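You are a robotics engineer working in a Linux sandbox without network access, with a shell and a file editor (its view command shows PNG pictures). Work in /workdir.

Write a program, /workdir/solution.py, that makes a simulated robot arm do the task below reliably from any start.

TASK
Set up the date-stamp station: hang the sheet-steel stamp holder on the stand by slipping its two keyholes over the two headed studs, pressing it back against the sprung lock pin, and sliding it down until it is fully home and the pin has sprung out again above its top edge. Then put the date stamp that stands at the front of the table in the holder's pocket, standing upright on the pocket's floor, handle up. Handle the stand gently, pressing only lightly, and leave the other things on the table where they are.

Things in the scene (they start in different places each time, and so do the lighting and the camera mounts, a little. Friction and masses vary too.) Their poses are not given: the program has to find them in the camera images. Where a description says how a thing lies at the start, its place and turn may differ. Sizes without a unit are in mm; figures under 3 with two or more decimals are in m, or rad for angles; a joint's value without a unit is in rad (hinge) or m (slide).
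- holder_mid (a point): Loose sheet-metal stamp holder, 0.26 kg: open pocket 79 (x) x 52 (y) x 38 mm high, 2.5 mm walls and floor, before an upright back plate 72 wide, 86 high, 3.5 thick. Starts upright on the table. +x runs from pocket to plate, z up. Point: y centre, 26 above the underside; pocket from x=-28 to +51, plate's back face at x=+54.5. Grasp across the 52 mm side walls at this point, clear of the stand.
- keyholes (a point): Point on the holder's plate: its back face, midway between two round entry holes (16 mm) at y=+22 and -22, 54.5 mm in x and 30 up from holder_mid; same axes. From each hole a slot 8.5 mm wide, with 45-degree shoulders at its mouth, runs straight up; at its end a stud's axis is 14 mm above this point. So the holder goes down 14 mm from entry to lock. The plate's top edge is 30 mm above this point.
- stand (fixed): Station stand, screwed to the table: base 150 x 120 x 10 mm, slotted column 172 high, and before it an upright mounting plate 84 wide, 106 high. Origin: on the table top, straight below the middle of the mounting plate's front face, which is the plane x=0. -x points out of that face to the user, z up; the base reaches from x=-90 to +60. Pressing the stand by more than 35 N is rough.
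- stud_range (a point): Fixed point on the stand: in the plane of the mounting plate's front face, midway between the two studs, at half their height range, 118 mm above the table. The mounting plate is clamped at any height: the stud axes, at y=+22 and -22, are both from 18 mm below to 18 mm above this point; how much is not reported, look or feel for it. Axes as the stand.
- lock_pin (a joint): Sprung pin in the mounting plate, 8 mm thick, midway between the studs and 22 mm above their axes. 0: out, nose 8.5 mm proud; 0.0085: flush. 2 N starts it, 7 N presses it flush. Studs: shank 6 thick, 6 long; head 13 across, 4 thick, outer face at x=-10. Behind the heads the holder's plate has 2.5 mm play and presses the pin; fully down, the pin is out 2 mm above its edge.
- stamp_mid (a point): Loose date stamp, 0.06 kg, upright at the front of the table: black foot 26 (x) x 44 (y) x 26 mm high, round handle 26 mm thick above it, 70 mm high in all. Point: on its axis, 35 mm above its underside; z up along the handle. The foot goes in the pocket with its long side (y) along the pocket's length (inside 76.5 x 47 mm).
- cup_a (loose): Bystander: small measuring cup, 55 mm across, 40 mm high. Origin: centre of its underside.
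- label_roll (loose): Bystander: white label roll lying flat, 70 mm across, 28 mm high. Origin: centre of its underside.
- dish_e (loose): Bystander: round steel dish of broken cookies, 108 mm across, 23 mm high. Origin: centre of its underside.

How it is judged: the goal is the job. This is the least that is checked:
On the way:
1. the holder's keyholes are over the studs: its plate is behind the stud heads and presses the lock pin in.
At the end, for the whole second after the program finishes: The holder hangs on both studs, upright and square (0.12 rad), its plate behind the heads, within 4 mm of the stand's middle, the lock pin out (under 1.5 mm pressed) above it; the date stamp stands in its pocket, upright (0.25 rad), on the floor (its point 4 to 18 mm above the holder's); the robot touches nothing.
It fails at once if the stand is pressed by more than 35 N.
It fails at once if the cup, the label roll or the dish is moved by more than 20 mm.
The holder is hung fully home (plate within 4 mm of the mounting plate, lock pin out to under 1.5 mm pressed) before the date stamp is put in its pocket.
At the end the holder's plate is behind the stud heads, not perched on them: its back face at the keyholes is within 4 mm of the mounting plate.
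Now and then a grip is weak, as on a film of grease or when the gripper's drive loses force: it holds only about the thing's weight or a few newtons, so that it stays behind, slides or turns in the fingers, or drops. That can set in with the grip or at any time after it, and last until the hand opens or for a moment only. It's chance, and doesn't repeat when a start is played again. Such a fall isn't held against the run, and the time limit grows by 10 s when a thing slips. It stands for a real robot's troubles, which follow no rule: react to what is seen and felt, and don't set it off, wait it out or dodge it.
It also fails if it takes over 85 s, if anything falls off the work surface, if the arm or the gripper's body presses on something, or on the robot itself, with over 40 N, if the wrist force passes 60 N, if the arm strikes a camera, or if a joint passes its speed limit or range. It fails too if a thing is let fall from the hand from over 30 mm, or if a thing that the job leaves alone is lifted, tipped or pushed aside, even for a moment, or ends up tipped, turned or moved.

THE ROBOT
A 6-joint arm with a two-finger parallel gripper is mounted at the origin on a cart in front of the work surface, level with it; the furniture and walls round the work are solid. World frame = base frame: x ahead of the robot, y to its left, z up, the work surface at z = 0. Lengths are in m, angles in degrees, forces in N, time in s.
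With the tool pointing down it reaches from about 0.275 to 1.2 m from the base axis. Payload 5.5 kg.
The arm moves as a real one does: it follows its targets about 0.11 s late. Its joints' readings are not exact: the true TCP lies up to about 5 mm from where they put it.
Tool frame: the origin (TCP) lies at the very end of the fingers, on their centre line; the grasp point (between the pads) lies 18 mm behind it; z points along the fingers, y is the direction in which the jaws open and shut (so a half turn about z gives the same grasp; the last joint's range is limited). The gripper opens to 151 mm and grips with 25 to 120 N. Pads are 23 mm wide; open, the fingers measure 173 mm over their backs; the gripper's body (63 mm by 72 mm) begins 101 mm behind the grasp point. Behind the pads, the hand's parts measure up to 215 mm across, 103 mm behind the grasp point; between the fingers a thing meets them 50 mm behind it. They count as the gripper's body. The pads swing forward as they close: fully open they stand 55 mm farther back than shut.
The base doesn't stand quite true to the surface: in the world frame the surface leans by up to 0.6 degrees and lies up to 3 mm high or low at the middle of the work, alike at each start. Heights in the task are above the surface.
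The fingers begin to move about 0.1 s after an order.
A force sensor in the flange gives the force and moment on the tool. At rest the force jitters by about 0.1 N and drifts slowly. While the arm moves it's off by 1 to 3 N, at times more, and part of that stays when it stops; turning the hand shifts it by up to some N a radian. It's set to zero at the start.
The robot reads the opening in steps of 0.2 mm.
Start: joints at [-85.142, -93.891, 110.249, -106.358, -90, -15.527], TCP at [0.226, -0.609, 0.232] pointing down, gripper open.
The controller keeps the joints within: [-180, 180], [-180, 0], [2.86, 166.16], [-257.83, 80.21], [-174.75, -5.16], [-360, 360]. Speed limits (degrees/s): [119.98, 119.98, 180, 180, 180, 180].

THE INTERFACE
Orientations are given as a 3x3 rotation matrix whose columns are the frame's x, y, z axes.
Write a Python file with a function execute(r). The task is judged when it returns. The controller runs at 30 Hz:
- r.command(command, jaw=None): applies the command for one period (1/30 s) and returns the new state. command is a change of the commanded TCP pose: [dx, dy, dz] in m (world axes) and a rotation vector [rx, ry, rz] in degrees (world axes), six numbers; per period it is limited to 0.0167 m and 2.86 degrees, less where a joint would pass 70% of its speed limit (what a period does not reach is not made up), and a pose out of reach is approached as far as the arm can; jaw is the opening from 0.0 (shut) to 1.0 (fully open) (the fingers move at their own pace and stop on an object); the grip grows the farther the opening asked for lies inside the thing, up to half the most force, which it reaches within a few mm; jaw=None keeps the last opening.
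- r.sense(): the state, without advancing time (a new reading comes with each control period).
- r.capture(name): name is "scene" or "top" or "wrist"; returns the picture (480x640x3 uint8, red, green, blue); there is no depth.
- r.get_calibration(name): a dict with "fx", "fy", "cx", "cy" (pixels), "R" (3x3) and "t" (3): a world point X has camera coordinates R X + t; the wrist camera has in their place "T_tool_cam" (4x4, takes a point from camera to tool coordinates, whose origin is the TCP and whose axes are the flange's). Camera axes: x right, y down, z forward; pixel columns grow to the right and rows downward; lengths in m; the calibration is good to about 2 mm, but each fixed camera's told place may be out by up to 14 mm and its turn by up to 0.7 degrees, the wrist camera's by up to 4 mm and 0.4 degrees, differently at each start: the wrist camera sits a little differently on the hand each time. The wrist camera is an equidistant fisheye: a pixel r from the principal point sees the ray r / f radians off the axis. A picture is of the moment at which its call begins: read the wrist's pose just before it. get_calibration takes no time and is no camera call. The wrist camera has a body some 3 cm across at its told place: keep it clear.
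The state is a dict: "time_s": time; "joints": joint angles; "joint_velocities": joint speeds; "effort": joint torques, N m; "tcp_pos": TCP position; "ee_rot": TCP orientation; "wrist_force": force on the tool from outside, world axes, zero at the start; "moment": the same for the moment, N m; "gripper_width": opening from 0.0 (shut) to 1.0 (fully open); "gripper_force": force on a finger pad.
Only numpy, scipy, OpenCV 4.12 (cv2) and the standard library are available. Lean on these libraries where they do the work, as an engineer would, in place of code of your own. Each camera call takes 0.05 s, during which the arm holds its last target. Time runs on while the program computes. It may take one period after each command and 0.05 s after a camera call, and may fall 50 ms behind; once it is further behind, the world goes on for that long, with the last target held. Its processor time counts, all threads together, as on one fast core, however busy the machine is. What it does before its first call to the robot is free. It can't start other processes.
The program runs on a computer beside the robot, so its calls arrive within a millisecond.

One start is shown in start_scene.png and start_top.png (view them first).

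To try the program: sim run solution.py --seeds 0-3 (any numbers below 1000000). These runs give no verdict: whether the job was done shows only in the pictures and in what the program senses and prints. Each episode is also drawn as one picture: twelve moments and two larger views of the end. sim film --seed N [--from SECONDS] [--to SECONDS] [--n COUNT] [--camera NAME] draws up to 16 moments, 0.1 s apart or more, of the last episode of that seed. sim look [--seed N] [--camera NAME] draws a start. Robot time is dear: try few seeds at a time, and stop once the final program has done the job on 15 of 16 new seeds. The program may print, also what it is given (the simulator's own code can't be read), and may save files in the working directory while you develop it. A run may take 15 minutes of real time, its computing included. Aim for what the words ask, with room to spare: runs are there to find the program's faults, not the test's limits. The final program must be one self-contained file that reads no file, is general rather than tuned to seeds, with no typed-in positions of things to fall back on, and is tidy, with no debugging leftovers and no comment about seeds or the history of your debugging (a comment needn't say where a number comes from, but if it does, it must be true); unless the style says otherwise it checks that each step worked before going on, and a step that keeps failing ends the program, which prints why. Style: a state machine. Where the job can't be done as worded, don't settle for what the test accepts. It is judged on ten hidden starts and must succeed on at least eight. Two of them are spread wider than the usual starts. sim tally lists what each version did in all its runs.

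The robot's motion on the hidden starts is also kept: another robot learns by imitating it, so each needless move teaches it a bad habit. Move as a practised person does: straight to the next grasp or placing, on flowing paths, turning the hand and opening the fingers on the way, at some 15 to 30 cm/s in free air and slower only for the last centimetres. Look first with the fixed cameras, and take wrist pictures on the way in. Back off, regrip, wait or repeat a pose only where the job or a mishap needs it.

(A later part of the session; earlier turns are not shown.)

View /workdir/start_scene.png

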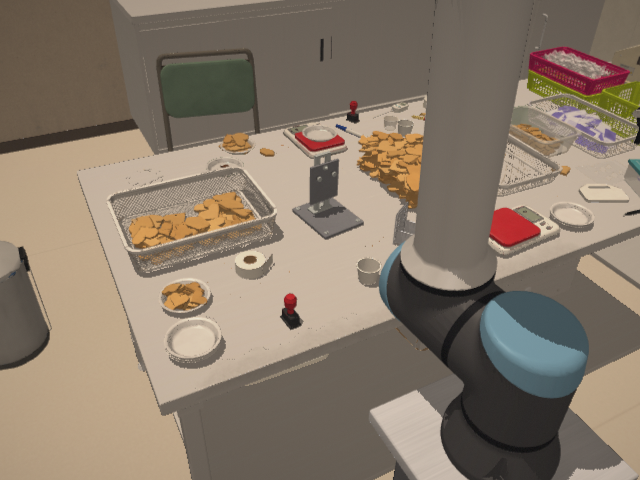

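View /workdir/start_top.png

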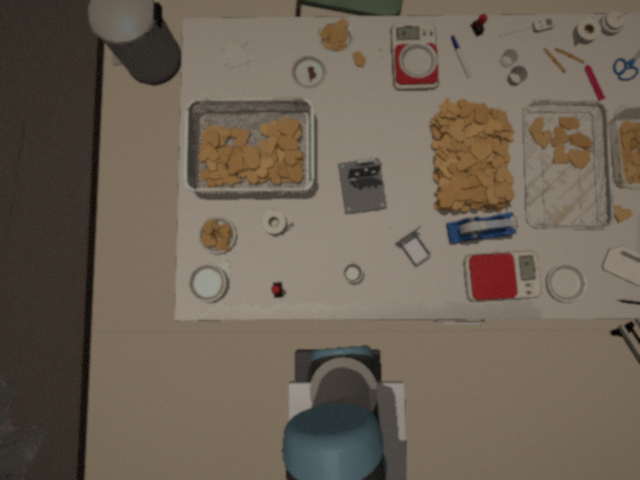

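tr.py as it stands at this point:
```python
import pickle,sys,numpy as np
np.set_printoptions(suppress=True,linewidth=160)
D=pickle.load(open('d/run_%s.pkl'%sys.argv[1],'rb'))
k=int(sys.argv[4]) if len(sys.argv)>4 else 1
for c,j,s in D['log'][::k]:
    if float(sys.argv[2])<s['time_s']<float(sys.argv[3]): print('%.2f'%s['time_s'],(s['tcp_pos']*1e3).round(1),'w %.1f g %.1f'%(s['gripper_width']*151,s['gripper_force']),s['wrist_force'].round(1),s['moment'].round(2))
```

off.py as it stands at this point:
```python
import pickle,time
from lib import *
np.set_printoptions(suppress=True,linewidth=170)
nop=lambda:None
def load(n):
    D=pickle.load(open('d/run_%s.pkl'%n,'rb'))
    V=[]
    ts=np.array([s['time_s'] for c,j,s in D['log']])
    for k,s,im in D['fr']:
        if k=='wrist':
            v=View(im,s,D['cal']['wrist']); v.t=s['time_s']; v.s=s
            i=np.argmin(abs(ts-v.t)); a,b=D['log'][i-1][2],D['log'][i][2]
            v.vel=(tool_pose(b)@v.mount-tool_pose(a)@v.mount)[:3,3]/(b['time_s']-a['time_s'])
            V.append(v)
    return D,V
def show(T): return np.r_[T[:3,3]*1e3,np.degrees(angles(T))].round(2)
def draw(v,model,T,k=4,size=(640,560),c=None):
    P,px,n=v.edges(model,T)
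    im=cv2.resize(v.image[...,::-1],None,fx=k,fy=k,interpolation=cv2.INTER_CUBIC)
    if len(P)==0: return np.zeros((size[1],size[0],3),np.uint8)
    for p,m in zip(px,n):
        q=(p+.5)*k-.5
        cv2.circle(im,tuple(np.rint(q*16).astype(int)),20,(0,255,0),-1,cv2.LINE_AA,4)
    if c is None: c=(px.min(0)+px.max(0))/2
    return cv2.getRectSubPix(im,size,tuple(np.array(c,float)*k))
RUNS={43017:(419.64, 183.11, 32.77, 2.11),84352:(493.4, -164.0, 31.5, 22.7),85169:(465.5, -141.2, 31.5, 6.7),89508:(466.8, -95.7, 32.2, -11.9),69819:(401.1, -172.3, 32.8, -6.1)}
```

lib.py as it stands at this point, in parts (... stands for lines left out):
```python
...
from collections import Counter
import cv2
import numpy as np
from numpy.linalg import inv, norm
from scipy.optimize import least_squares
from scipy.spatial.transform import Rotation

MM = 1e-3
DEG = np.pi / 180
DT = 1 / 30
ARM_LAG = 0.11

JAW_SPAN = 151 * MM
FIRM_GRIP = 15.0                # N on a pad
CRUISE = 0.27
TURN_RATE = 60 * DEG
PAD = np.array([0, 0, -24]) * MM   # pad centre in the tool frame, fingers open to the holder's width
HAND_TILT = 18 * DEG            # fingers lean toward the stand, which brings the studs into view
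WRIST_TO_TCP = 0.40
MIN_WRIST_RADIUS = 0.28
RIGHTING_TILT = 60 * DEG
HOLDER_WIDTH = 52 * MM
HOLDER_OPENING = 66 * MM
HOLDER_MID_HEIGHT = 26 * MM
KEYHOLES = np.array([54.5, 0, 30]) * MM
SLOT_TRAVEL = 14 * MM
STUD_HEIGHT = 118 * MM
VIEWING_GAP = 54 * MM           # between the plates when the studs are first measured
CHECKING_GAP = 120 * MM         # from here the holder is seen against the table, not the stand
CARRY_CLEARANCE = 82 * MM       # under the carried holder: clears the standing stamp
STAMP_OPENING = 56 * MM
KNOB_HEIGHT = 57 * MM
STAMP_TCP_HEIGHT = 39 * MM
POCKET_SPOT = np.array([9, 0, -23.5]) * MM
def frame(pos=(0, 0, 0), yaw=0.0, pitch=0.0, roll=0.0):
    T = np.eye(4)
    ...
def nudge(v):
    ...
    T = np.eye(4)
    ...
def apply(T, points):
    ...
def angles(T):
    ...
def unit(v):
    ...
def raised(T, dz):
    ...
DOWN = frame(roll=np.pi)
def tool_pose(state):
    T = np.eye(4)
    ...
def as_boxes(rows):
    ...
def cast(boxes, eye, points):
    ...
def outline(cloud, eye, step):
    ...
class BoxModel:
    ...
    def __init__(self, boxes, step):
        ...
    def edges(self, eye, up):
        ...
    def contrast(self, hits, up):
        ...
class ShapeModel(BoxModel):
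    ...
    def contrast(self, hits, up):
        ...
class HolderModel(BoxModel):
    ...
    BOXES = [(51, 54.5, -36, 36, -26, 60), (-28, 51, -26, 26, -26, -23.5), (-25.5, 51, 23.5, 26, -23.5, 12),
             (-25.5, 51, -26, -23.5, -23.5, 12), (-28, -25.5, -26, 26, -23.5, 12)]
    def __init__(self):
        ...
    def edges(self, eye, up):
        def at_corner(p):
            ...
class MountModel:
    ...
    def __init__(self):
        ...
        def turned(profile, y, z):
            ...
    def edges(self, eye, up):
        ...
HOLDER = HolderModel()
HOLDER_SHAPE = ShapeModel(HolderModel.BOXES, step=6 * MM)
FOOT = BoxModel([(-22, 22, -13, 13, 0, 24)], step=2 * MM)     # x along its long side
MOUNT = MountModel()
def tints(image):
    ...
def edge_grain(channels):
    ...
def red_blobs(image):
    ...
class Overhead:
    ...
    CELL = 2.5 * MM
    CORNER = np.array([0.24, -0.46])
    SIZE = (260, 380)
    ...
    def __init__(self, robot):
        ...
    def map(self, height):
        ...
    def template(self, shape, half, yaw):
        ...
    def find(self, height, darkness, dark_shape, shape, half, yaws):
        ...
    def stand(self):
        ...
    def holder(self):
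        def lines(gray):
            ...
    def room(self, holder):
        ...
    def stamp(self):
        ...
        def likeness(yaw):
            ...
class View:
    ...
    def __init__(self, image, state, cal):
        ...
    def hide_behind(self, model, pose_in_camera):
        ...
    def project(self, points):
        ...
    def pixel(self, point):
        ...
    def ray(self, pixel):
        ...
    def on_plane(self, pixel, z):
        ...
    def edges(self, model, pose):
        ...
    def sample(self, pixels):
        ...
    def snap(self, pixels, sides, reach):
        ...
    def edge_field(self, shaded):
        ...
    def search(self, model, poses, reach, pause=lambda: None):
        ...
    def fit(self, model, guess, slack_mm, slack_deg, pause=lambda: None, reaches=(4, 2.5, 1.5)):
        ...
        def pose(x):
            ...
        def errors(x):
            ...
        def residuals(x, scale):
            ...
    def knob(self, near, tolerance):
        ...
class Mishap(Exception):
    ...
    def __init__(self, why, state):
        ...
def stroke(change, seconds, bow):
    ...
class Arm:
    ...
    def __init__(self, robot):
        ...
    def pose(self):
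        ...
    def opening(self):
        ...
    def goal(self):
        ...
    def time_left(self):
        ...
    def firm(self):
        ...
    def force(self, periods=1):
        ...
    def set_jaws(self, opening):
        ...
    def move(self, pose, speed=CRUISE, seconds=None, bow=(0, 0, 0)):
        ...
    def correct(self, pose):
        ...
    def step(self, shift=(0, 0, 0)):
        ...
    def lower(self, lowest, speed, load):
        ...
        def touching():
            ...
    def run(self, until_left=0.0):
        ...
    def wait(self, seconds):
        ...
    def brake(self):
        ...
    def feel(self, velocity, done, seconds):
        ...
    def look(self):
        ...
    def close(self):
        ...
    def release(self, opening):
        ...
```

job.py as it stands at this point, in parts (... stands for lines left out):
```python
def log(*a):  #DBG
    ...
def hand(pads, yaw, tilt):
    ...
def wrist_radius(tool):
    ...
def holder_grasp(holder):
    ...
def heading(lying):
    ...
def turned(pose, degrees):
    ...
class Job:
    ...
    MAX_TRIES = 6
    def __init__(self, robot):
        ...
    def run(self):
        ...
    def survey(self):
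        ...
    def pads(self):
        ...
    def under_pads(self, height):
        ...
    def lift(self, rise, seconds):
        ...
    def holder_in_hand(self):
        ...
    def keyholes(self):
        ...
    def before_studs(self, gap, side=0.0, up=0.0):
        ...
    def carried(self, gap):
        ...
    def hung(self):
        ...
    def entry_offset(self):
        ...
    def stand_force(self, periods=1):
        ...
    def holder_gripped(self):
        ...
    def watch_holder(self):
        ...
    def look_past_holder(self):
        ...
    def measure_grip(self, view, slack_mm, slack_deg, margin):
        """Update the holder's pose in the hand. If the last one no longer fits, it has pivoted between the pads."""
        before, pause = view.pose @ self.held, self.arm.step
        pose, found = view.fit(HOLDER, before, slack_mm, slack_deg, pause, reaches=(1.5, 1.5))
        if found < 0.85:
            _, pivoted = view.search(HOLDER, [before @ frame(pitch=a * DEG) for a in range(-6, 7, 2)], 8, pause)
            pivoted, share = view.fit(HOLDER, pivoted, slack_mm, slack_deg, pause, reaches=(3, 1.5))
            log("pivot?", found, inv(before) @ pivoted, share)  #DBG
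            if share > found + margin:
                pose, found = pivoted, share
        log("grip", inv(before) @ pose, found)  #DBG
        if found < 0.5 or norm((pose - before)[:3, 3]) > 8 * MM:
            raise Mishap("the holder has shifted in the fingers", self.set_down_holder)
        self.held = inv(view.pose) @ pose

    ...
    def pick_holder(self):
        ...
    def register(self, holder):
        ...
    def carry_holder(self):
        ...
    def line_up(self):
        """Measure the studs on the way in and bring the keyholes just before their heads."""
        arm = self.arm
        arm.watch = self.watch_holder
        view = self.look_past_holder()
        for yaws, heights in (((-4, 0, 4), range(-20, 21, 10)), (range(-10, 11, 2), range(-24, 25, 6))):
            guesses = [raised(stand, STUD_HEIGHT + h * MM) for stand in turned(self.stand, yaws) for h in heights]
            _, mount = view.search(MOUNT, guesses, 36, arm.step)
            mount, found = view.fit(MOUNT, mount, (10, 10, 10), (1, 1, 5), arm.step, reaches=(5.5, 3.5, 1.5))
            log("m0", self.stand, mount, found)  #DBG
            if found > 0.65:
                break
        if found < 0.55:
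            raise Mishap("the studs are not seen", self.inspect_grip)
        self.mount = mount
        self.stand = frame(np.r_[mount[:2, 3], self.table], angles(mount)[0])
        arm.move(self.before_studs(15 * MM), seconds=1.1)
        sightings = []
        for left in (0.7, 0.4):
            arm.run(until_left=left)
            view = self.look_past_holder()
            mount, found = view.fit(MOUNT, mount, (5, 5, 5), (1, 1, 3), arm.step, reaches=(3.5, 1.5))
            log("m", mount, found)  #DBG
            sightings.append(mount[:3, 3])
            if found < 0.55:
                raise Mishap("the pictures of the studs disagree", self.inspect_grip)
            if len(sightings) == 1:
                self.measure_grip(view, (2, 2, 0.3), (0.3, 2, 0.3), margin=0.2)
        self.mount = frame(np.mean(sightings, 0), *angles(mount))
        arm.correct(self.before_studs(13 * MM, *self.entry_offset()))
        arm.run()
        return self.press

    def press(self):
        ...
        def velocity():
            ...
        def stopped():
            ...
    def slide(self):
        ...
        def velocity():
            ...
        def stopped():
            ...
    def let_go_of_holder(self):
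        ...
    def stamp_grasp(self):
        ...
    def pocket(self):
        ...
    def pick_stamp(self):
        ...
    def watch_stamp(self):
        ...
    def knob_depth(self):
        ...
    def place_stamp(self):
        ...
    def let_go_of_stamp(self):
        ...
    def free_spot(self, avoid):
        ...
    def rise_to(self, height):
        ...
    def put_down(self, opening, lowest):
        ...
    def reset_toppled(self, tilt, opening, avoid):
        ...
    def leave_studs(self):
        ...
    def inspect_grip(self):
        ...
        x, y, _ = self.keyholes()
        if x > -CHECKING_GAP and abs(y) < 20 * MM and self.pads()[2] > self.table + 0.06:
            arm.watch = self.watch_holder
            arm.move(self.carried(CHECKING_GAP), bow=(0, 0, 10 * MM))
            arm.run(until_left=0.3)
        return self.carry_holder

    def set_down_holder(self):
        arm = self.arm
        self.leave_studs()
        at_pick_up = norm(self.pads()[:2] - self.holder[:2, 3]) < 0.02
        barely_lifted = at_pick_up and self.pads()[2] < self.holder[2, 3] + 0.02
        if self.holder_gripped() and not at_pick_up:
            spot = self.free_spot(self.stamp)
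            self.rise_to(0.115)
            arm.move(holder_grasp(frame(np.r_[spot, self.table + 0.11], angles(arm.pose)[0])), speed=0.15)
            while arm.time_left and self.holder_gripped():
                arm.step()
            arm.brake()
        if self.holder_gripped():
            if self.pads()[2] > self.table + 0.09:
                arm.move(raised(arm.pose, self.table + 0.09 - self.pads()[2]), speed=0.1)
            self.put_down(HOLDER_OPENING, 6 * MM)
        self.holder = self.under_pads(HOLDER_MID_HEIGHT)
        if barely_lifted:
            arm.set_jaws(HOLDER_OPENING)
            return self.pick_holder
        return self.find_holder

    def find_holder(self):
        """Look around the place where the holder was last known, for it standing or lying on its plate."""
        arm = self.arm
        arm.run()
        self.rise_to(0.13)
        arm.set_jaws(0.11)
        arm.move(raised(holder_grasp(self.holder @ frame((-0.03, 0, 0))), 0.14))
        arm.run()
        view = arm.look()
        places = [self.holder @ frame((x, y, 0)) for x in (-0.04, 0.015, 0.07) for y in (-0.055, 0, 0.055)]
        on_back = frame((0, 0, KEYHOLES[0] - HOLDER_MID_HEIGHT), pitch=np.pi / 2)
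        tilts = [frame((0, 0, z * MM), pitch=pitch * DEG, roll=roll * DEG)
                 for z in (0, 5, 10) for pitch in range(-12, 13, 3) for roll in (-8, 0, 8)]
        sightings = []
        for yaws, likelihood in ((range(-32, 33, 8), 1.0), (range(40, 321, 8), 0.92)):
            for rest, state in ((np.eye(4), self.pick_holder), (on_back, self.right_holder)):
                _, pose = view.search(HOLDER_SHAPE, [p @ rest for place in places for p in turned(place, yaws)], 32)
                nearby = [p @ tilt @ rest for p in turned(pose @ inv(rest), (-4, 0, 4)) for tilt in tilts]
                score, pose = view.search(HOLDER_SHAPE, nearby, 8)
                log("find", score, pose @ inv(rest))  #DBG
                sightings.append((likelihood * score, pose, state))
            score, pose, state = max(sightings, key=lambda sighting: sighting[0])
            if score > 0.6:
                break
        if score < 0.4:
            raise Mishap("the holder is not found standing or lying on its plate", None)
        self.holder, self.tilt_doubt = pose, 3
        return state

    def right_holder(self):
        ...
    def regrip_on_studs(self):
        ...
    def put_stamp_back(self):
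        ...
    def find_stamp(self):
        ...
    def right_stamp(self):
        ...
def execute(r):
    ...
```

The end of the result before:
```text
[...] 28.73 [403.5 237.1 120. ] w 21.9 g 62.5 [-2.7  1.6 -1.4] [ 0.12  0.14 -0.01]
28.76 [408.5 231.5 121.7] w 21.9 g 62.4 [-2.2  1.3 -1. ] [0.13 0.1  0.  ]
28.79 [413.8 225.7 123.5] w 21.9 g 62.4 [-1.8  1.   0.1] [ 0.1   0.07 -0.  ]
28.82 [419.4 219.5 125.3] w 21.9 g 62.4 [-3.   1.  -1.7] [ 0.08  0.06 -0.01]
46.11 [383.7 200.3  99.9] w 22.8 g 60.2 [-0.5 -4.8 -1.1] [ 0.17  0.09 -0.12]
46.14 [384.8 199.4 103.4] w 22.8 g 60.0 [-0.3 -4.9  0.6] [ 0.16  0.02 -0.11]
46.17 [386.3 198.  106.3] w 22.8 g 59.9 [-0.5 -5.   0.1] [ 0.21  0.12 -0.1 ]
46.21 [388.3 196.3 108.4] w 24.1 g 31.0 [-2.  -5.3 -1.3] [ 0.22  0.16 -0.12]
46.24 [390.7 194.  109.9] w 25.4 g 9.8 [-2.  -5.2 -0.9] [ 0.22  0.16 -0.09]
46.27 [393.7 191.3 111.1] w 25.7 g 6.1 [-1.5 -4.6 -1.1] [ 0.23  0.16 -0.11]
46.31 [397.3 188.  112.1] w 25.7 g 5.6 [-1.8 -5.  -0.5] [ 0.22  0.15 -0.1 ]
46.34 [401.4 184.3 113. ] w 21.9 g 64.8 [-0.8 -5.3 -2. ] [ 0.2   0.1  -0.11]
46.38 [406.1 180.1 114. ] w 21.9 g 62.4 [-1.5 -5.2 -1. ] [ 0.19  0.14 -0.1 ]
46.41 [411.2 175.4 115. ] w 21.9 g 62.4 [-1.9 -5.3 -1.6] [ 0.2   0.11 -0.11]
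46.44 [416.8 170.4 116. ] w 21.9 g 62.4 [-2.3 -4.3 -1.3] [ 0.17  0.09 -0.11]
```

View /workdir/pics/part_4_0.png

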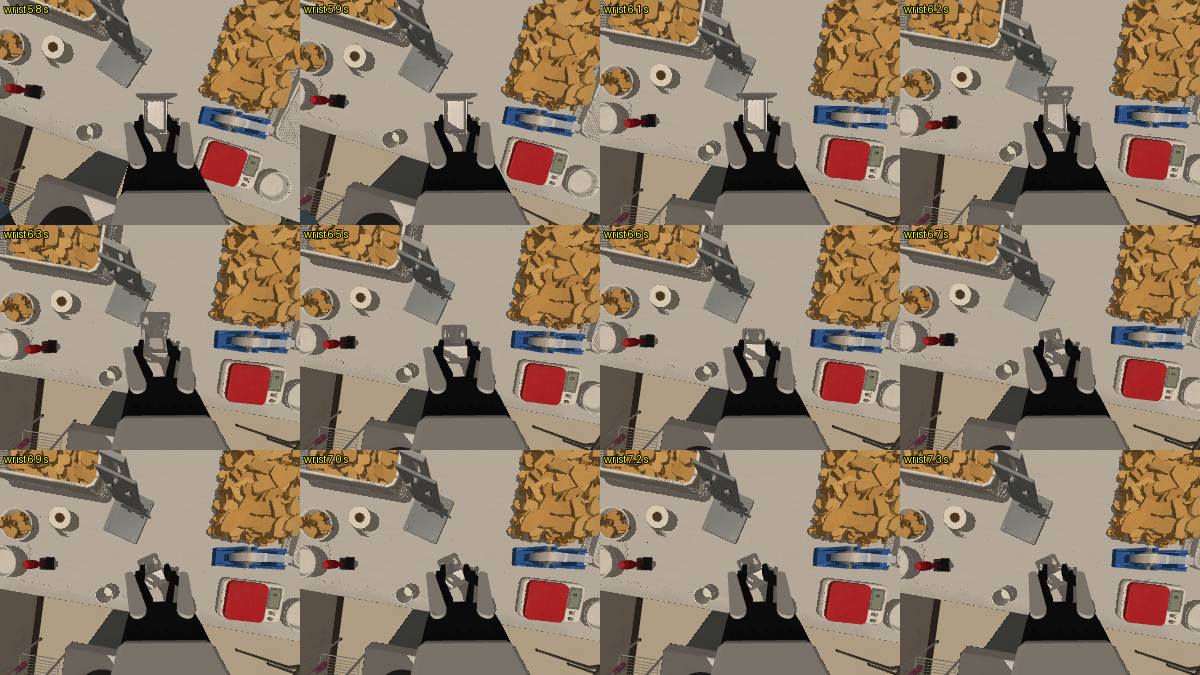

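```bash
cd /workdir && python - <<'E'
l=open('lib.py').read(); j=open('job.py').read(); f=open('fault.py').read()
def rep(s,a,b):
    assert s.count(a)==1,(a,s.count(a)); return s.replace(a,b)
l=rep(l,"FIRM_GRIP = 15.0","FIRM_GRIP = 35.0")
a=j.index("    def set_down_holder"); b=j.index("    def find_holder")
j=j[:a]+'''    def watch_for_fall(self):
        if not self.holder_gripped():
            self.holder = self.under_pads(HOLDER_MID_HEIGHT)
            raise Mishap("the holder slipped out", self.find_holder)

    def set_down_holder(self):
        """Put the holder down, where it was picked up or on a free spot, to take it anew."""
        arm = self.arm
        self.leave_studs()
        self.watch_for_fall()
        arm.watch = self.watch_for_fall
        at_pick_up = norm(self.pads()[:2] - self.holder[:2, 3]) < 0.02
        barely_lifted = at_pick_up and self.pads()[2] < self.holder[2, 3] + 0.02
        if not at_pick_up:
            spot = self.free_spot(self.stamp)
            self.rise_to(0.115)
            arm.move(holder_grasp(frame(np.r_[spot, self.table + 0.11], angles(arm.pose)[0])), speed=0.15)
            arm.run()
        if self.pads()[2] > self.table + 0.09:
            arm.move(raised(arm.pose, self.table + 0.09 - self.pads()[2]), speed=0.04)
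        self.put_down(HOLDER_OPENING, 6 * MM)
        if barely_lifted:
            return self.pick_holder
        self.holder = self.under_pads(HOLDER_MID_HEIGHT)
        return self.find_holder

'''+j[b:]
j=rep(j,"for a in range(-6, 7, 2)], 8, pause)","for a in range(-6, 17, 2)], 10, pause)")
f=rep(f,"else -1","else -6")
open('lib.py','w').write(l); open('job.py','w').write(j); open('fault.py','w').write(f)
E
echo "FAULTS={84352:[('carry_holder',0.9,1.8,9)],85169:[('carry_holder',.8,2.5,.3)],69819:[('line_up',0.9,4,.25)],89508:[('line_up',.3,5,9)]}" > f1.py
cat lib.py job.py wrap.py fault.py f1.py > dev.py; sim run dev.py --seeds 0-3 | grep -v -E '^    (m |m0|stamp|foot|knob|\[)'
```

```text
seed 0: ran (42.42 s, 4.47 s of it while the program computed)
  peaks (forces smoothed over 0.04 s; joint_speed as a share of its limit): {'wrist_N': 13.03, 'joint_speed': 0.52}
  printed:
    == 0.0 survey
    == 0.0 pick_holder
    h0 0.56 [491.5, -163.0, 30.1, 23.2, 0.7, 0.4] 0.83
    h1 [492.4, -164.2, 30.3, 23.3, 0.8, -0.1] 0.92
    == 4.42 carry_holder
    grip [0.9, -1.4, 0.1, 0.4, 0.1, 0.0] 0.93
    FAULT 5.3417 ('carry_holder', 0.9, 1.8, 9)
    carry_holder: the grip on the holder gave way; going on with inspect_grip.
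    == 5.48 inspect_grip
    == 5.58 set_down_holder
    set_down_holder: the holder slipped out; going on with find_holder.
    == 6.31 find_holder
    find 0.48 [582.3, -20.5, 30.3, -13.6, -6.0, 8.0]
    find 0.57 [470.0, -107.8, 30.3, 34.4, 0.0, 0.0]
    find 0.43 [581.9, -17.0, 40.3, 74.4, -3.0, 0.0]
    find 0.52 [495.2, -90.7, 40.3, -145.6, 6.0, 0.0]
    == 7.31 right_holder
    == 22.41 find_holder
    find 0.61 [465.8, -118.1, 30.3, 65.0, 3.0, 0.0]
    find 0.37 [456.5, -112.9, 30.3, 65.0, 6.0, -8.0]
    == 24.44 pick_holder
    h0 0.75 [467.4, -118.6, 28.8, 65.1, 1.2, 0.3] 0.91
    h1 [467.8, -118.4, 29.7, 65.1, 1.2, 0.3] 0.9
    == 27.1 carry_holder
    grip [0.8, -1.4, 0.3, 0.3, -0.2, -0.0] 0.95
    == 29.18 line_up
    pivot? 0.4 [-1.2, 0.1, -0.9, 0.0, 6.1, 0.3] 0.67
    grip [-1.2, 0.1, -0.9, 0.0, 6.1, 0.3] 0.67
    == 30.67 press
    pressed [-0.87, 0.02, -0.36] [-10.13, 0.22, 2.14]
    == 31.77 slide
    slid [-1.08, 0.1, -12.14] [-6.16, -0.5, 9.22]
    == 33.07 let_go_of_holder
    hung [-2.2, -0.0, -13.5, 0.2, -1.8, -0.0] 0.61 2.53
    == 33.75 pick_stamp
    == 36.7 place_stamp
    depth -14.08 -14.04
    floor 1.0 -0.35 [-1.91, 0.35, 6.07]
    == 40.1 let_go_of_stamp
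    Done: the holder is locked on the stand and the stamp stands in its pocket.
    d/run_84352.pkl
seed 1: ran (31.49 s, 1.66 s of it while the program computed)
  peaks (forces smoothed over 0.04 s; joint_speed as a share of its limit): {'wrist_N': 11.59, 'joint_speed': 0.38}
  printed:
    == 0.0 survey
    == 0.0 pick_holder
    h0 0.76 [465.1, -141.1, 30.3, 6.6, 0.6, -0.3] 0.98
    h1 [465.0, -141.9, 29.4, 6.8, 0.8, -0.7] 0.96
    == 4.4 carry_holder
    pivot? 0.33 [1.3, 2.2, 0.6, -0.7, -0.0, 0.2] 0.97
    grip [1.3, 2.2, 0.6, -0.7, -0.0, 0.2] 0.97
    FAULT 5.2167 ('carry_holder', 0.8, 2.5, 0.3)
    carry_holder: the grip on the holder gave way; going on with inspect_grip.
    == 5.35 inspect_grip
    == 5.45 set_down_holder
    == 11.62 find_holder
    find 0.63 [488.0, -108.7, 34.4, 8.7, 0.0, 0.0]
    find 0.25 [469.4, -56.9, 29.4, 16.7, 3.0, 0.0]
    == 12.95 pick_holder
    h0 0.83 [488.0, -109.0, 29.8, 7.7, 0.6, -0.6] 0.98
    h1 [488.2, -108.6, 30.4, 7.4, 0.6, -0.6] 0.94
    == 15.81 carry_holder
    pivot? 0.25 [1.6, 2.1, -0.5, -0.8, 0.1, 0.2] 0.95
    grip [1.6, 2.1, -0.5, -0.8, 0.1, 0.2] 0.95
    == 16.96 line_up
    grip [0.0, 0.0, -0.0, -0.0, 0.0, -0.0] 0.94
    == 18.44 press
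    pressed [0.32, 0.04, -0.32] [-13.3, -0.33, 1.75]
    == 19.74 slide
    slid [-0.14, -0.19, -14.27] [-0.35, 0.55, 3.69]
    == 21.78 let_go_of_holder
    hung [-1.8, 0.3, -13.2, 0.0, -2.2, -0.4] 0.67 2.3
    == 22.46 pick_stamp
    == 25.64 place_stamp
    depth -14.65 -14.17
    floor 1.0 0.25 [-1.69, -0.08, 6.1]
    == 29.18 let_go_of_stamp
    Done: the holder is locked on the stand and the stamp stands in its pocket.
    d/run_85169.pkl
seed 2: ran (49.23 s, 4.03 s of it while the program computed)
  peaks (forces smoothed over 0.04 s; joint_speed as a share of its limit): {'wrist_N': 12.75, 'joint_speed': 0.54}
  printed:
    == 0.0 survey
    == 0.0 pick_holder
    h0 0.86 [468.1, -97.0, 26.6, -9.5, 1.2, 0.2] 0.76
    h1 [467.5, -97.0, 28.8, -11.6, 0.3, -0.4] 0.8
    == 4.59 carry_holder
    grip [0.8, -1.0, 0.1, 0.4, 0.2, -0.3] 0.91
    == 5.98 line_up
    FAULT 6.3583 ('line_up', 0.3, 5, 9)
    line_up: the grip on the holder gave way; going on with inspect_grip.
    == 6.49 inspect_grip
    == 6.59 set_down_holder
    == 11.59 find_holder
    find 0.33 [432.2, -106.4, 28.8, -12.1, 3.0, 8.0]
    find 0.58 [435.5, -117.8, 28.8, -12.1, 0.0, 0.0]
    find 0.42 [425.2, -137.8, 28.8, 79.9, 0.0, 8.0]
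    find 0.6 [459.7, -122.9, 28.8, 167.9, 0.0, 0.0]
    == 12.72 right_holder
    == 28.21 find_holder
    find 0.66 [429.3, -129.3, 28.8, 61.0, 0.0, 0.0]
    find 0.43 [432.5, -133.1, 28.8, 65.0, 9.0, -8.0]
    == 30.24 pick_holder
    h0 0.73 [430.7, -129.7, 27.9, 62.7, 0.8, -0.1] 0.96
    h1 [430.4, -129.2, 27.8, 62.6, 0.8, -0.1] 0.97
    == 32.84 carry_holder
    grip [0.2, -1.3, -1.0, -0.1, 2.6, -0.1] 0.98
    == 34.89 line_up
    grip [-0.0, -0.1, -0.0, -0.0, 0.1, -0.0] 0.92
    == 36.38 press
    pressed [-0.38, 0.04, -0.42] [-11.31, -0.43, 2.1]
    == 37.58 slide
    slid [-0.81, -0.21, -14.76] [-0.73, -0.04, 3.9]
    == 39.81 let_go_of_holder
    hung [-2.4, 0.0, -12.3, 0.1, -2.2, -0.1] 0.64 3.4
    == 40.49 pick_stamp
    == 43.51 place_stamp
    depth -14.16 -13.89
    floor 1.0 -0.06 [-0.58, 0.12, 6.15]
    == 46.91 let_go_of_stamp
    Done: the holder is locked on the stand and the stamp stands in its pocket.
    d/run_89508.pkl
seed 3: ran (34.11 s, 1.59 s of it while the program computed)
  peaks (forces smoothed over 0.04 s; joint_speed as a share of its limit): {'wrist_N': 12.16, 'joint_speed': 0.38}
  printed:
    == 0.0 survey
    == 0.0 pick_holder
    h0 0.89 [399.8, -172.6, 31.7, -6.3, 0.6, -0.4] 0.94
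    h1 [399.8, -172.8, 32.6, -6.1, 0.5, -0.3] 0.95
    == 4.19 carry_holder
    grip [0.9, -0.3, -0.6, -0.1, 0.2, -0.2] 0.89
    == 5.88 line_up
    grip [0.0, -0.0, -0.0, -0.0, 0.0, -0.0] 0.92
    FAULT 6.8417 ('line_up', 0.9, 4, 0.25)
    line_up: the grip on the holder gave way; going on with inspect_grip.
    == 6.99 inspect_grip
    == 7.09 set_down_holder
    == 14.06 find_holder
    find 0.71 [486.1, -104.9, 32.6, 1.8, 3.0, 0.0]
    find 0.4 [494.2, -92.3, 42.6, 1.8, 6.0, 0.0]
    == 15.36 pick_holder
    h0 0.69 [487.1, -104.5, 32.2, 1.9, 0.8, -0.4] 0.93
    h1 [487.6, -104.5, 32.3, 2.1, 0.6, -0.4] 0.94
    == 18.06 carry_holder
    grip [0.8, -0.3, -0.9, -0.1, 0.1, -0.1] 0.89
    == 19.31 line_up
    grip [0.0, 0.1, 0.4, 0.0, -0.1, -0.2] 0.91
    == 20.79 press
    pressed [0.36, 0.06, -0.42] [-12.92, -0.41, 1.8]
    == 22.12 slide
    slid [-0.06, 0.15, -13.92] [0.03, 0.77, 3.31]
    == 24.06 let_go_of_holder
    hung [-1.9, 0.3, -13.9, 0.0, -2.1, -0.3] 0.66 2.97
    == 24.74 pick_stamp
    == 28.12 place_stamp
    depth -14.55 -14.73
    floor 1.0 0.42 [-0.35, -0.16, 1.19]
    == 31.79 let_go_of_stamp
    Done: the holder is locked on the stand and the stamp stands in its pocket.
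    d/run_69819.pkl
seed 0 drawn, picture: /workdir/pics/film_40_0.png
seed 1 drawn, picture: /workdir/pics/film_40_1.png
seed 2 drawn, picture: /workdir/pics/film_40_2.png
seed 3 drawn, picture: /workdir/pics/film_40_3.png
4 run
```

```bash
cd /workdir && python tr.py 84352 27 33.2 4; python - <<'E'
from off import *
D,V=load(84352); V=[v for v in V if 27<v.t<34]; print([round(v.t,2) for v in V])
cv2.imwrite('a.png',np.hstack([cv2.resize(v.image[40:360,230:420,::-1],None,fx=2,fy=2,interpolation=cv2.INTER_CUBIC) for v in V]))
E
```

View /workdir/a.png

```text
27.03 [ 471.1 -112.4    9.2] w 50.5 g 63.3 [ -9.1 -14.6   1.9] [-1.04  0.64  0.18]
27.17 [ 471.  -112.4    9.1] w 50.5 g 63.5 [ -8.3 -13.6   3.2] [-0.83  0.39  0.14]
27.30 [ 470.4 -111.9   10.2] w 50.5 g 62.7 [ -8.5 -13.2  -7.6] [-1.77  0.88  0.19]
27.43 [ 470.2 -111.7   20.6] w 50.5 g 62.7 [ -9.  -13.4  -7.1] [-1.8   0.87  0.17]
27.57 [ 470.5 -111.9   43. ] w 50.5 g 62.7 [ -8.9 -12.7  -6.5] [-1.74  0.83  0.2 ]
27.75 [ 470.8 -112.1   70.2] w 50.2 g 67.6 [ -9.3 -13.1  -5.9] [-1.8   0.9   0.19]
27.88 [ 472.  -111.2   86.1] w 50.2 g 67.5 [ -9.1 -13.8  -4.5] [-1.71  0.83  0.17]
28.02 [ 475.2 -106.6   91.3] w 50.2 g 67.5 [ -8.7 -13.3  -5.1] [-1.77  0.93  0.16]
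28.15 [481.2 -97.1  91.6] w 50.2 g 67.5 [ -8.9 -12.6  -6.9] [-1.7   1.07  0.17]
28.28 [489.7 -84.3  91.5] w 50.2 g 67.6 [-10.7 -11.2  -5.7] [-1.5   1.22  0.15]
28.42 [499.  -70.4  91.4] w 50.2 g 67.6 [-11.8 -10.4  -4.7] [-1.3   1.38  0.12]
28.55 [508.4 -56.3  91.4] w 50.2 g 67.6 [-11.   -9.3  -6.3] [-1.12  1.52  0.1 ]
28.68 [517.8 -42.3  91.4] w 50.2 g 67.6 [-9.7 -7.6 -5.2] [-0.89  1.61  0.09]
28.82 [527.2 -28.1  91.3] w 50.2 g 67.6 [-10.3  -7.9  -6.3] [-0.68  1.7   0.07]
28.95 [536.6 -14.1  91.3] w 50.2 g 67.6 [-9.6 -4.4 -5.4] [-0.44  1.73  0.04]
29.08 [545.7  -0.3  91.3] w 50.2 g 67.6 [-8.9 -3.7 -5.2] [-0.14  1.72  0.05]
29.27 [555.1  13.9  91.4] w 50.2 g 67.6 [-7.5 -1.9 -5.4] [0.38 1.54 0.11]
29.40 [558.3  18.5  91.3] w 50.2 g 67.6 [-8.3 -2.9 -5.4] [0.19 1.66 0.03]
29.53 [560.1  21.1  91.4] w 50.2 g 67.6 [-8.  -1.7 -6.2] [0.27 1.65 0.05]
29.67 [560.6  21.5  91.2] w 50.2 g 67.6 [-8.  -2.8 -6. ] [ 0.19  1.72 -0.01]
29.80 [562.6  21.3  89.8] w 50.2 g 67.6 [-8.4 -2.3 -5.3] [0.2  1.73 0.01]
29.98 [568.7  20.9  85.6] w 50.2 g 67.6 [-7.9 -2.2 -5.2] [ 0.21  1.76 -0.  ]
30.12 [575.2  20.4  81.2] w 50.2 g 67.6 [-8.3 -2.7 -4.6] [ 0.23  1.68 -0.  ]
30.30 [585.8  19.7  73.7] w 50.2 g 67.6 [-6.1 -2.8 -6.4] [0.22 1.48 0.  ]
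30.43 [590.8  19.4  70.3] w 50.2 g 67.6 [-7.  -3.5 -5.8] [ 0.24  1.59 -0.01]
30.57 [597.3  18.6  68.6] w 50.2 g 67.6 [-6.4 -3.7 -5.3] [0.24 1.55 0.  ]
30.70 [600.5  18.4  67.9] w 50.2 g 67.6 [-8.6 -1.9 -6.8] [0.44 2.17 0.01]
30.83 [602.2  18.   68.5] w 50.2 g 67.6 [-7.  -2.3 -6.1] [ 0.4   2.06 -0.03]
30.97 [604.4  17.4  69.2] w 50.2 g 67.6 [-7.5 -2.6 -6.3] [ 0.37  2.06 -0.01]
31.10 [606.2  17.   69.1] w 50.2 g 67.6 [-9.9 -2.  -5.4] [ 0.54  2.66 -0.02]
31.23 [608.1  16.5  68.9] w 50.2 g 67.6 [-10.4  -1.3  -5.7] [ 0.61  2.93 -0.03]
31.37 [609.9  16.1  68.9] w 50.2 g 67.7 [-12.   -1.5  -5.3] [ 0.65  3.19 -0.03]
31.50 [611.7  15.6  68.8] w 50.2 g 67.7 [-12.9  -1.1  -5.1] [ 0.71  3.45 -0.04]
31.63 [613.   15.3  68.8] w 50.2 g 67.7 [-13.5  -0.9  -5.1] [ 0.78  3.64 -0.03]
31.77 [613.6  15.1  68.6] w 50.2 g 68.2 [-17.6   0.1  -4.2] [1.03 5.   0.04]
31.90 [613.4  15.2  68.3] w 50.2 g 67.8 [-13.6  -0.9  -5.3] [ 0.84  3.69 -0.  ]
32.03 [613.3  15.2  67.4] w 50.2 g 67.9 [-13.3  -0.8  -4.4] [ 0.76  3.58 -0.02]
32.17 [613.2  15.3  66. ] w 50.2 g 67.9 [-13.5  -0.9  -4.2] [ 0.76  3.53 -0.03]
32.30 [613.1  15.3  64.4] w 50.2 g 67.9 [-12.8  -1.1  -5. ] [ 0.77  3.59 -0.02]
32.43 [612.7  15.5  62.5] w 50.2 g 67.8 [-12.9  -1.4  -8.5] [ 0.88  4.13 -0.03]
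32.57 [612.5  15.5  60.6] w 50.2 g 67.4 [-11.   -1.7 -11.2] [ 0.91  4.22 -0.04]
32.70 [613.2  15.3  59.6] w 50.2 g 67.3 [-7.2 -2.5 -6.9] [ 0.45  2.31 -0.02]
32.83 [613.5  15.3  58.3] w 50.2 g 67.8 [-8.9 -2.2 -5.6] [0.49 2.42 0.04]
32.97 [613.4  15.3  57.1] w 50.2 g 67.7 [-7.4 -2.6 -4.5] [0.32 1.78 0.01]
33.10 [613.4  15.2  56.8] w 50.2 g 68.8 [-14.2  -1.5   3. ] [0.34 2.93 0.06]
[27.57, 29.18, 29.87, 30.22, 33.5]
```

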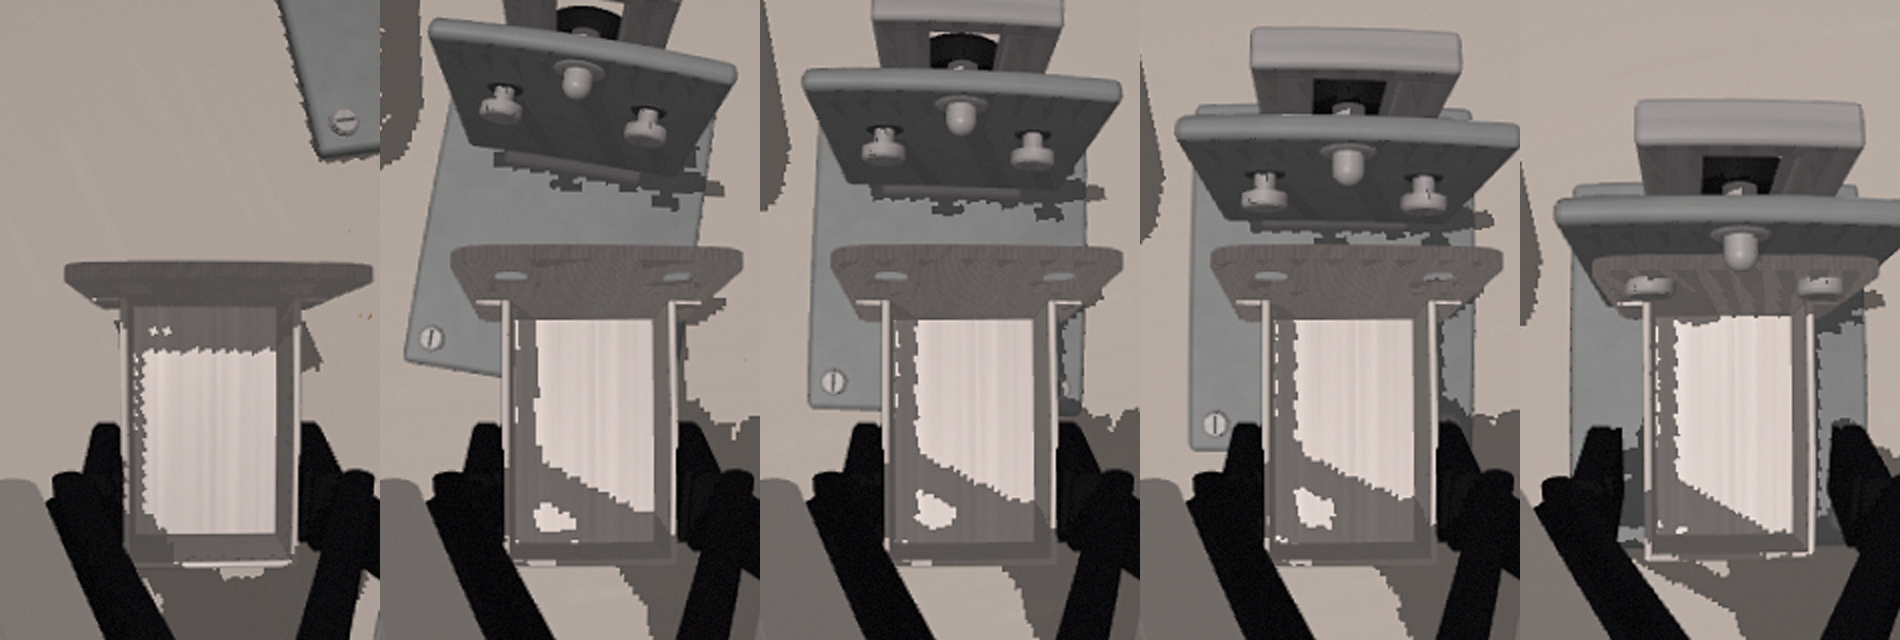

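```bash
cd /workdir && python - <<'E'
l=open('lib.py').read(); j=open('job.py').read()
def rep(s,a,b):
    assert s.count(a)==1,(a,s.count(a)); return s.replace(a,b)
j=rep(j,"pivoted, share = view.fit(HOLDER, pivoted, slack_mm, slack_deg, pause, reaches=(3, 1.5))","pivoted, share = view.fit(HOLDER, pivoted, (3, 3, 3), (1, 2, 2), pause, reaches=(3, 2, 1.5))")
j=rep(j,"0.92)):","0.88)):")
j=rep(j,'''        view = self.look_past_holder()
        for yaws, heights''','''        view = self.look_past_holder()
        arm.move(self.carried(VIEWING_GAP - 16 * MM), seconds=0.8)
        for yaws, heights''')
j=rep(j,"arm.move(self.before_studs(15 * MM), seconds=1.1)","arm.move(self.before_studs(15 * MM), seconds=1.05)")
open('lib.py','w').write(l); open('job.py','w').write(j)
E
cat lib.py job.py wrap.py > dev.py; sim run dev.py --seeds 182,200,201,202 | tee o.txt| grep -v -E '^    (==|stamp|foot|knob|\[)'
cat > sp.py <<'E'
import pickle,sys,numpy as np,cv2
im=np.full((300*len(sys.argv[1:]),1600,3),255,np.uint8)
for r,n in enumerate(sys.argv[1:]):
    D=pickle.load(open(n,'rb')); t=np.array([s['time_s'] for c,j,s in D['log']]); p=np.array([s['tcp_pos'] for c,j,s in D['log']]); w=np.array([s['gripper_width'] for c,j,s in D['log']])
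    v=np.linalg.norm(np.diff(p,axis=0),axis=1)/np.diff(t)
    for y in (0,.1,.2,.3): cv2.line(im,(0,int(300*r+280-y*700)),(1600,int(300*r+280-y*700)),(200,200,200))
    for x in range(22): cv2.line(im,(x*75,300*r),(x*75,300*r+280),(230,230,230))
    cv2.polylines(im,[np.c_[t[1:]*75,300*r+280-v*700].astype(np.int32)],False,(0,0,0))
    cv2.polylines(im,[np.c_[t*75,300*r+280-p[:,2]*1000].astype(np.int32)],False,(255,0,0))
    cv2.polylines(im,[np.c_[t*75,300*r+280-w*200].astype(np.int32)],False,(0,0,255))
cv2.imwrite('a.png',im)
E
python sp.py $(grep -o 'd/run_.*pkl' o.txt)
```

View /workdir/a.png

```text
seed 182: ran (25.52 s, 0.6 s of it while the program computed)
  peaks (forces smoothed over 0.04 s; joint_speed as a share of its limit): {'wrist_N': 11.93, 'joint_speed': 0.46}
  printed:
    h0 0.82 [461.0, 55.6, 19.7, -1.5, 0.5, -0.1] 0.87
    h1 [461.0, 51.8, 29.4, -1.6, 0.3, -0.7] 0.89
    pivot? 0.48 [0.4, -2.1, -0.8, 0.0, 3.1, -0.1] 0.92
    grip [0.4, -2.1, -0.8, 0.0, 3.1, -0.1] 0.92
    m0 [658.5, -28.2, 3.4, -6.0, 0.0, 0.0] [660.2, -36.0, 108.2, -6.9, 0.1, -0.6] 0.72
    m [659.7, -35.3, 110.0, -6.3, 2.1, 0.7] 0.49
    line_up: the pictures of the studs disagree; going on with inspect_grip.
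    grip [0.1, 0.0, -0.1, 0.0, 0.5, 0.0] 0.98
    m0 [660.2, -36.0, 3.4, -6.9, 0.0, 0.0] [657.8, -33.6, 109.4, -6.1, 0.4, -0.6] 0.98
    m [657.4, -33.4, 109.5, -6.2, 0.2, -0.7] 0.92
    grip [0.0, -0.0, 0.1, 0.1, 0.0, 0.0] 0.87
    m [657.3, -33.2, 109.7, -6.3, 0.2, -0.7] 0.87
    pressed [-0.61, 0.05, -0.45] [-13.11, -0.5, 2.66]
    slid [-1.05, -0.14, -14.26] [-1.85, 0.56, 4.71]
    hung [-2.8, 0.0, -12.5, 0.2, -1.8, -0.1] 0.64 4.84
    place_stamp: the grip on the stamp gave way; going on with put_stamp_back.
    depth -14.55 -14.24
    floor 1.0 -2.02 [-2.04, 0.3, 8.03]
    Done: the holder is locked on the stand and the stamp stands in its pocket.
    d/run_66176.pkl
seed 200: ran (22.25 s, 0.67 s of it while the program computed)
  peaks (forces smoothed over 0.04 s; joint_speed as a share of its limit): {'wrist_N': 12.89, 'joint_speed': 0.44}
  printed:
    h0 0.85 [400.7, 204.7, 21.7, 5.1, 0.2, -0.1] 0.72
    h1 [402.0, 202.6, 27.4, 5.0, 0.2, -0.3] 0.98
    grip [0.5, 1.1, 1.1, 0.1, 0.0, 0.1] 0.93
    m0 [627.0, -4.9, 1.4, -12.0, 0.0, 0.0] [627.2, -9.3, 109.6, -9.0, 0.6, 0.2] 0.73
    m [627.1, -8.5, 111.0, -9.0, 1.6, 0.9] 0.52
    line_up: the pictures of the studs disagree; going on with inspect_grip.
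    grip [0.0, 0.1, 0.7, -0.0, -0.2, -0.3] 0.96
    m0 [627.2, -9.3, 1.4, -9.0, 0.0, 0.0] [625.9, -6.5, 111.1, -9.1, 0.4, -0.3] 0.9
    m [625.5, -6.6, 111.6, -9.1, 0.3, -0.3] 0.8
    grip [0.0, 0.0, 0.2, -0.0, -0.1, -0.1] 0.94
    m [625.4, -6.6, 111.9, -9.2, 0.3, -0.2] 0.74
    pressed [-0.12, 0.04, -0.48] [-14.02, -0.94, 2.35]
    slid [-0.47, -0.14, -13.12] [-3.19, 0.17, 3.65]
    hung [-2.2, -0.1, -13.1, 0.1, -1.7, -0.4] 0.67 4.31
    depth -14.71 -14.81
    floor 1.0 -2.42 [-1.6, 0.85, 8.41]
    Done: the holder is locked on the stand and the stamp stands in its pocket.
    d/run_33219.pkl
seed 201: ran (25.27 s, 1.0 s of it while the program computed)
  peaks (forces smoothed over 0.04 s; joint_speed as a share of its limit): {'wrist_N': 12.52, 'joint_speed': 0.38}
  printed:
    h0 0.92 [494.6, 106.3, 28.1, 13.0, 0.4, -0.4] 0.99
    h1 [494.4, 107.1, 28.0, 13.2, 0.3, -0.7] 0.98
    grip [0.5, 0.4, -0.5, -0.1, 0.2, 0.4] 0.97
    m0 [654.4, -117.9, 2.0, 0.0, 0.0, 0.0] [659.2, -120.3, 122.8, 2.1, 0.5, -0.5] 0.93
    m [659.6, -120.2, 121.9, 2.1, 0.6, -0.6] 0.91
    grip [0.0, 0.0, 0.0, -0.0, -0.0, -0.0] 0.96
    m [659.6, -119.9, 122.4, 2.1, 0.6, -0.5] 0.89
    pressed [0.42, 0.05, -0.37] [-13.38, -0.23, 1.69]
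    slid [-0.04, -0.09, -14.44] [-0.03, 0.93, 3.67]
    hung [-1.9, -0.2, -13.9, 0.0, -2.0, -0.2] 0.72 3.95
    depth -18.32 -18.32
    floor 1.0 -1.65 [-0.96, 0.39, 5.89]
    Done: the holder is locked on the stand and the stamp stands in its pocket.
    d/run_48982.pkl
seed 202: ran (23.66 s, 0.62 s of it while the program computed)
  peaks (forces smoothed over 0.04 s; joint_speed as a share of its limit): {'wrist_N': 10.79, 'joint_speed': 0.46}
  printed:
    h0 0.91 [435.9, -126.9, 27.4, 28.7, 0.7, -0.2] 0.97
    h1 [436.2, -127.5, 27.7, 28.7, 0.7, -0.5] 0.94
    grip [0.9, 1.0, -0.1, -0.4, 0.3, -0.0] 0.92
    m0 [678.7, -40.0, 1.7, 6.0, 0.0, 0.0] [679.9, -37.7, 119.5, 5.3, 0.7, -0.5] 0.99
    m [680.0, -37.4, 120.2, 5.2, 0.6, -0.5] 0.95
    grip [0.0, 0.1, 0.3, -0.0, -0.1, -0.2] 0.9
    m [679.9, -37.3, 121.0, 5.2, 0.6, -0.4] 0.86
    pressed [0.31, 0.06, -0.33] [-12.29, 0.07, 1.57]
    slid [-0.13, 0.09, -14.11] [-0.94, 1.0, 4.0]
    hung [-1.3, 0.1, -13.1, 0.0, -1.5, -0.4] 0.64 2.72
    place_stamp: the grip on the stamp gave way; going on with put_stamp_back.
    depth -15.92 -15.8
    floor 1.0 0.29 [-1.22, 0.41, 5.81]
    Done: the holder is locked on the stand and the stamp stands in its pocket.
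    d/run_41566.pkl
seed 182 drawn, picture: /workdir/pics/film_44_182.png
seed 200 drawn, picture: /workdir/pics/film_44_200.png
seed 201 drawn, picture: /workdir/pics/film_44_201.png
seed 202 drawn, picture: /workdir/pics/film_44_202.png
4 run
```

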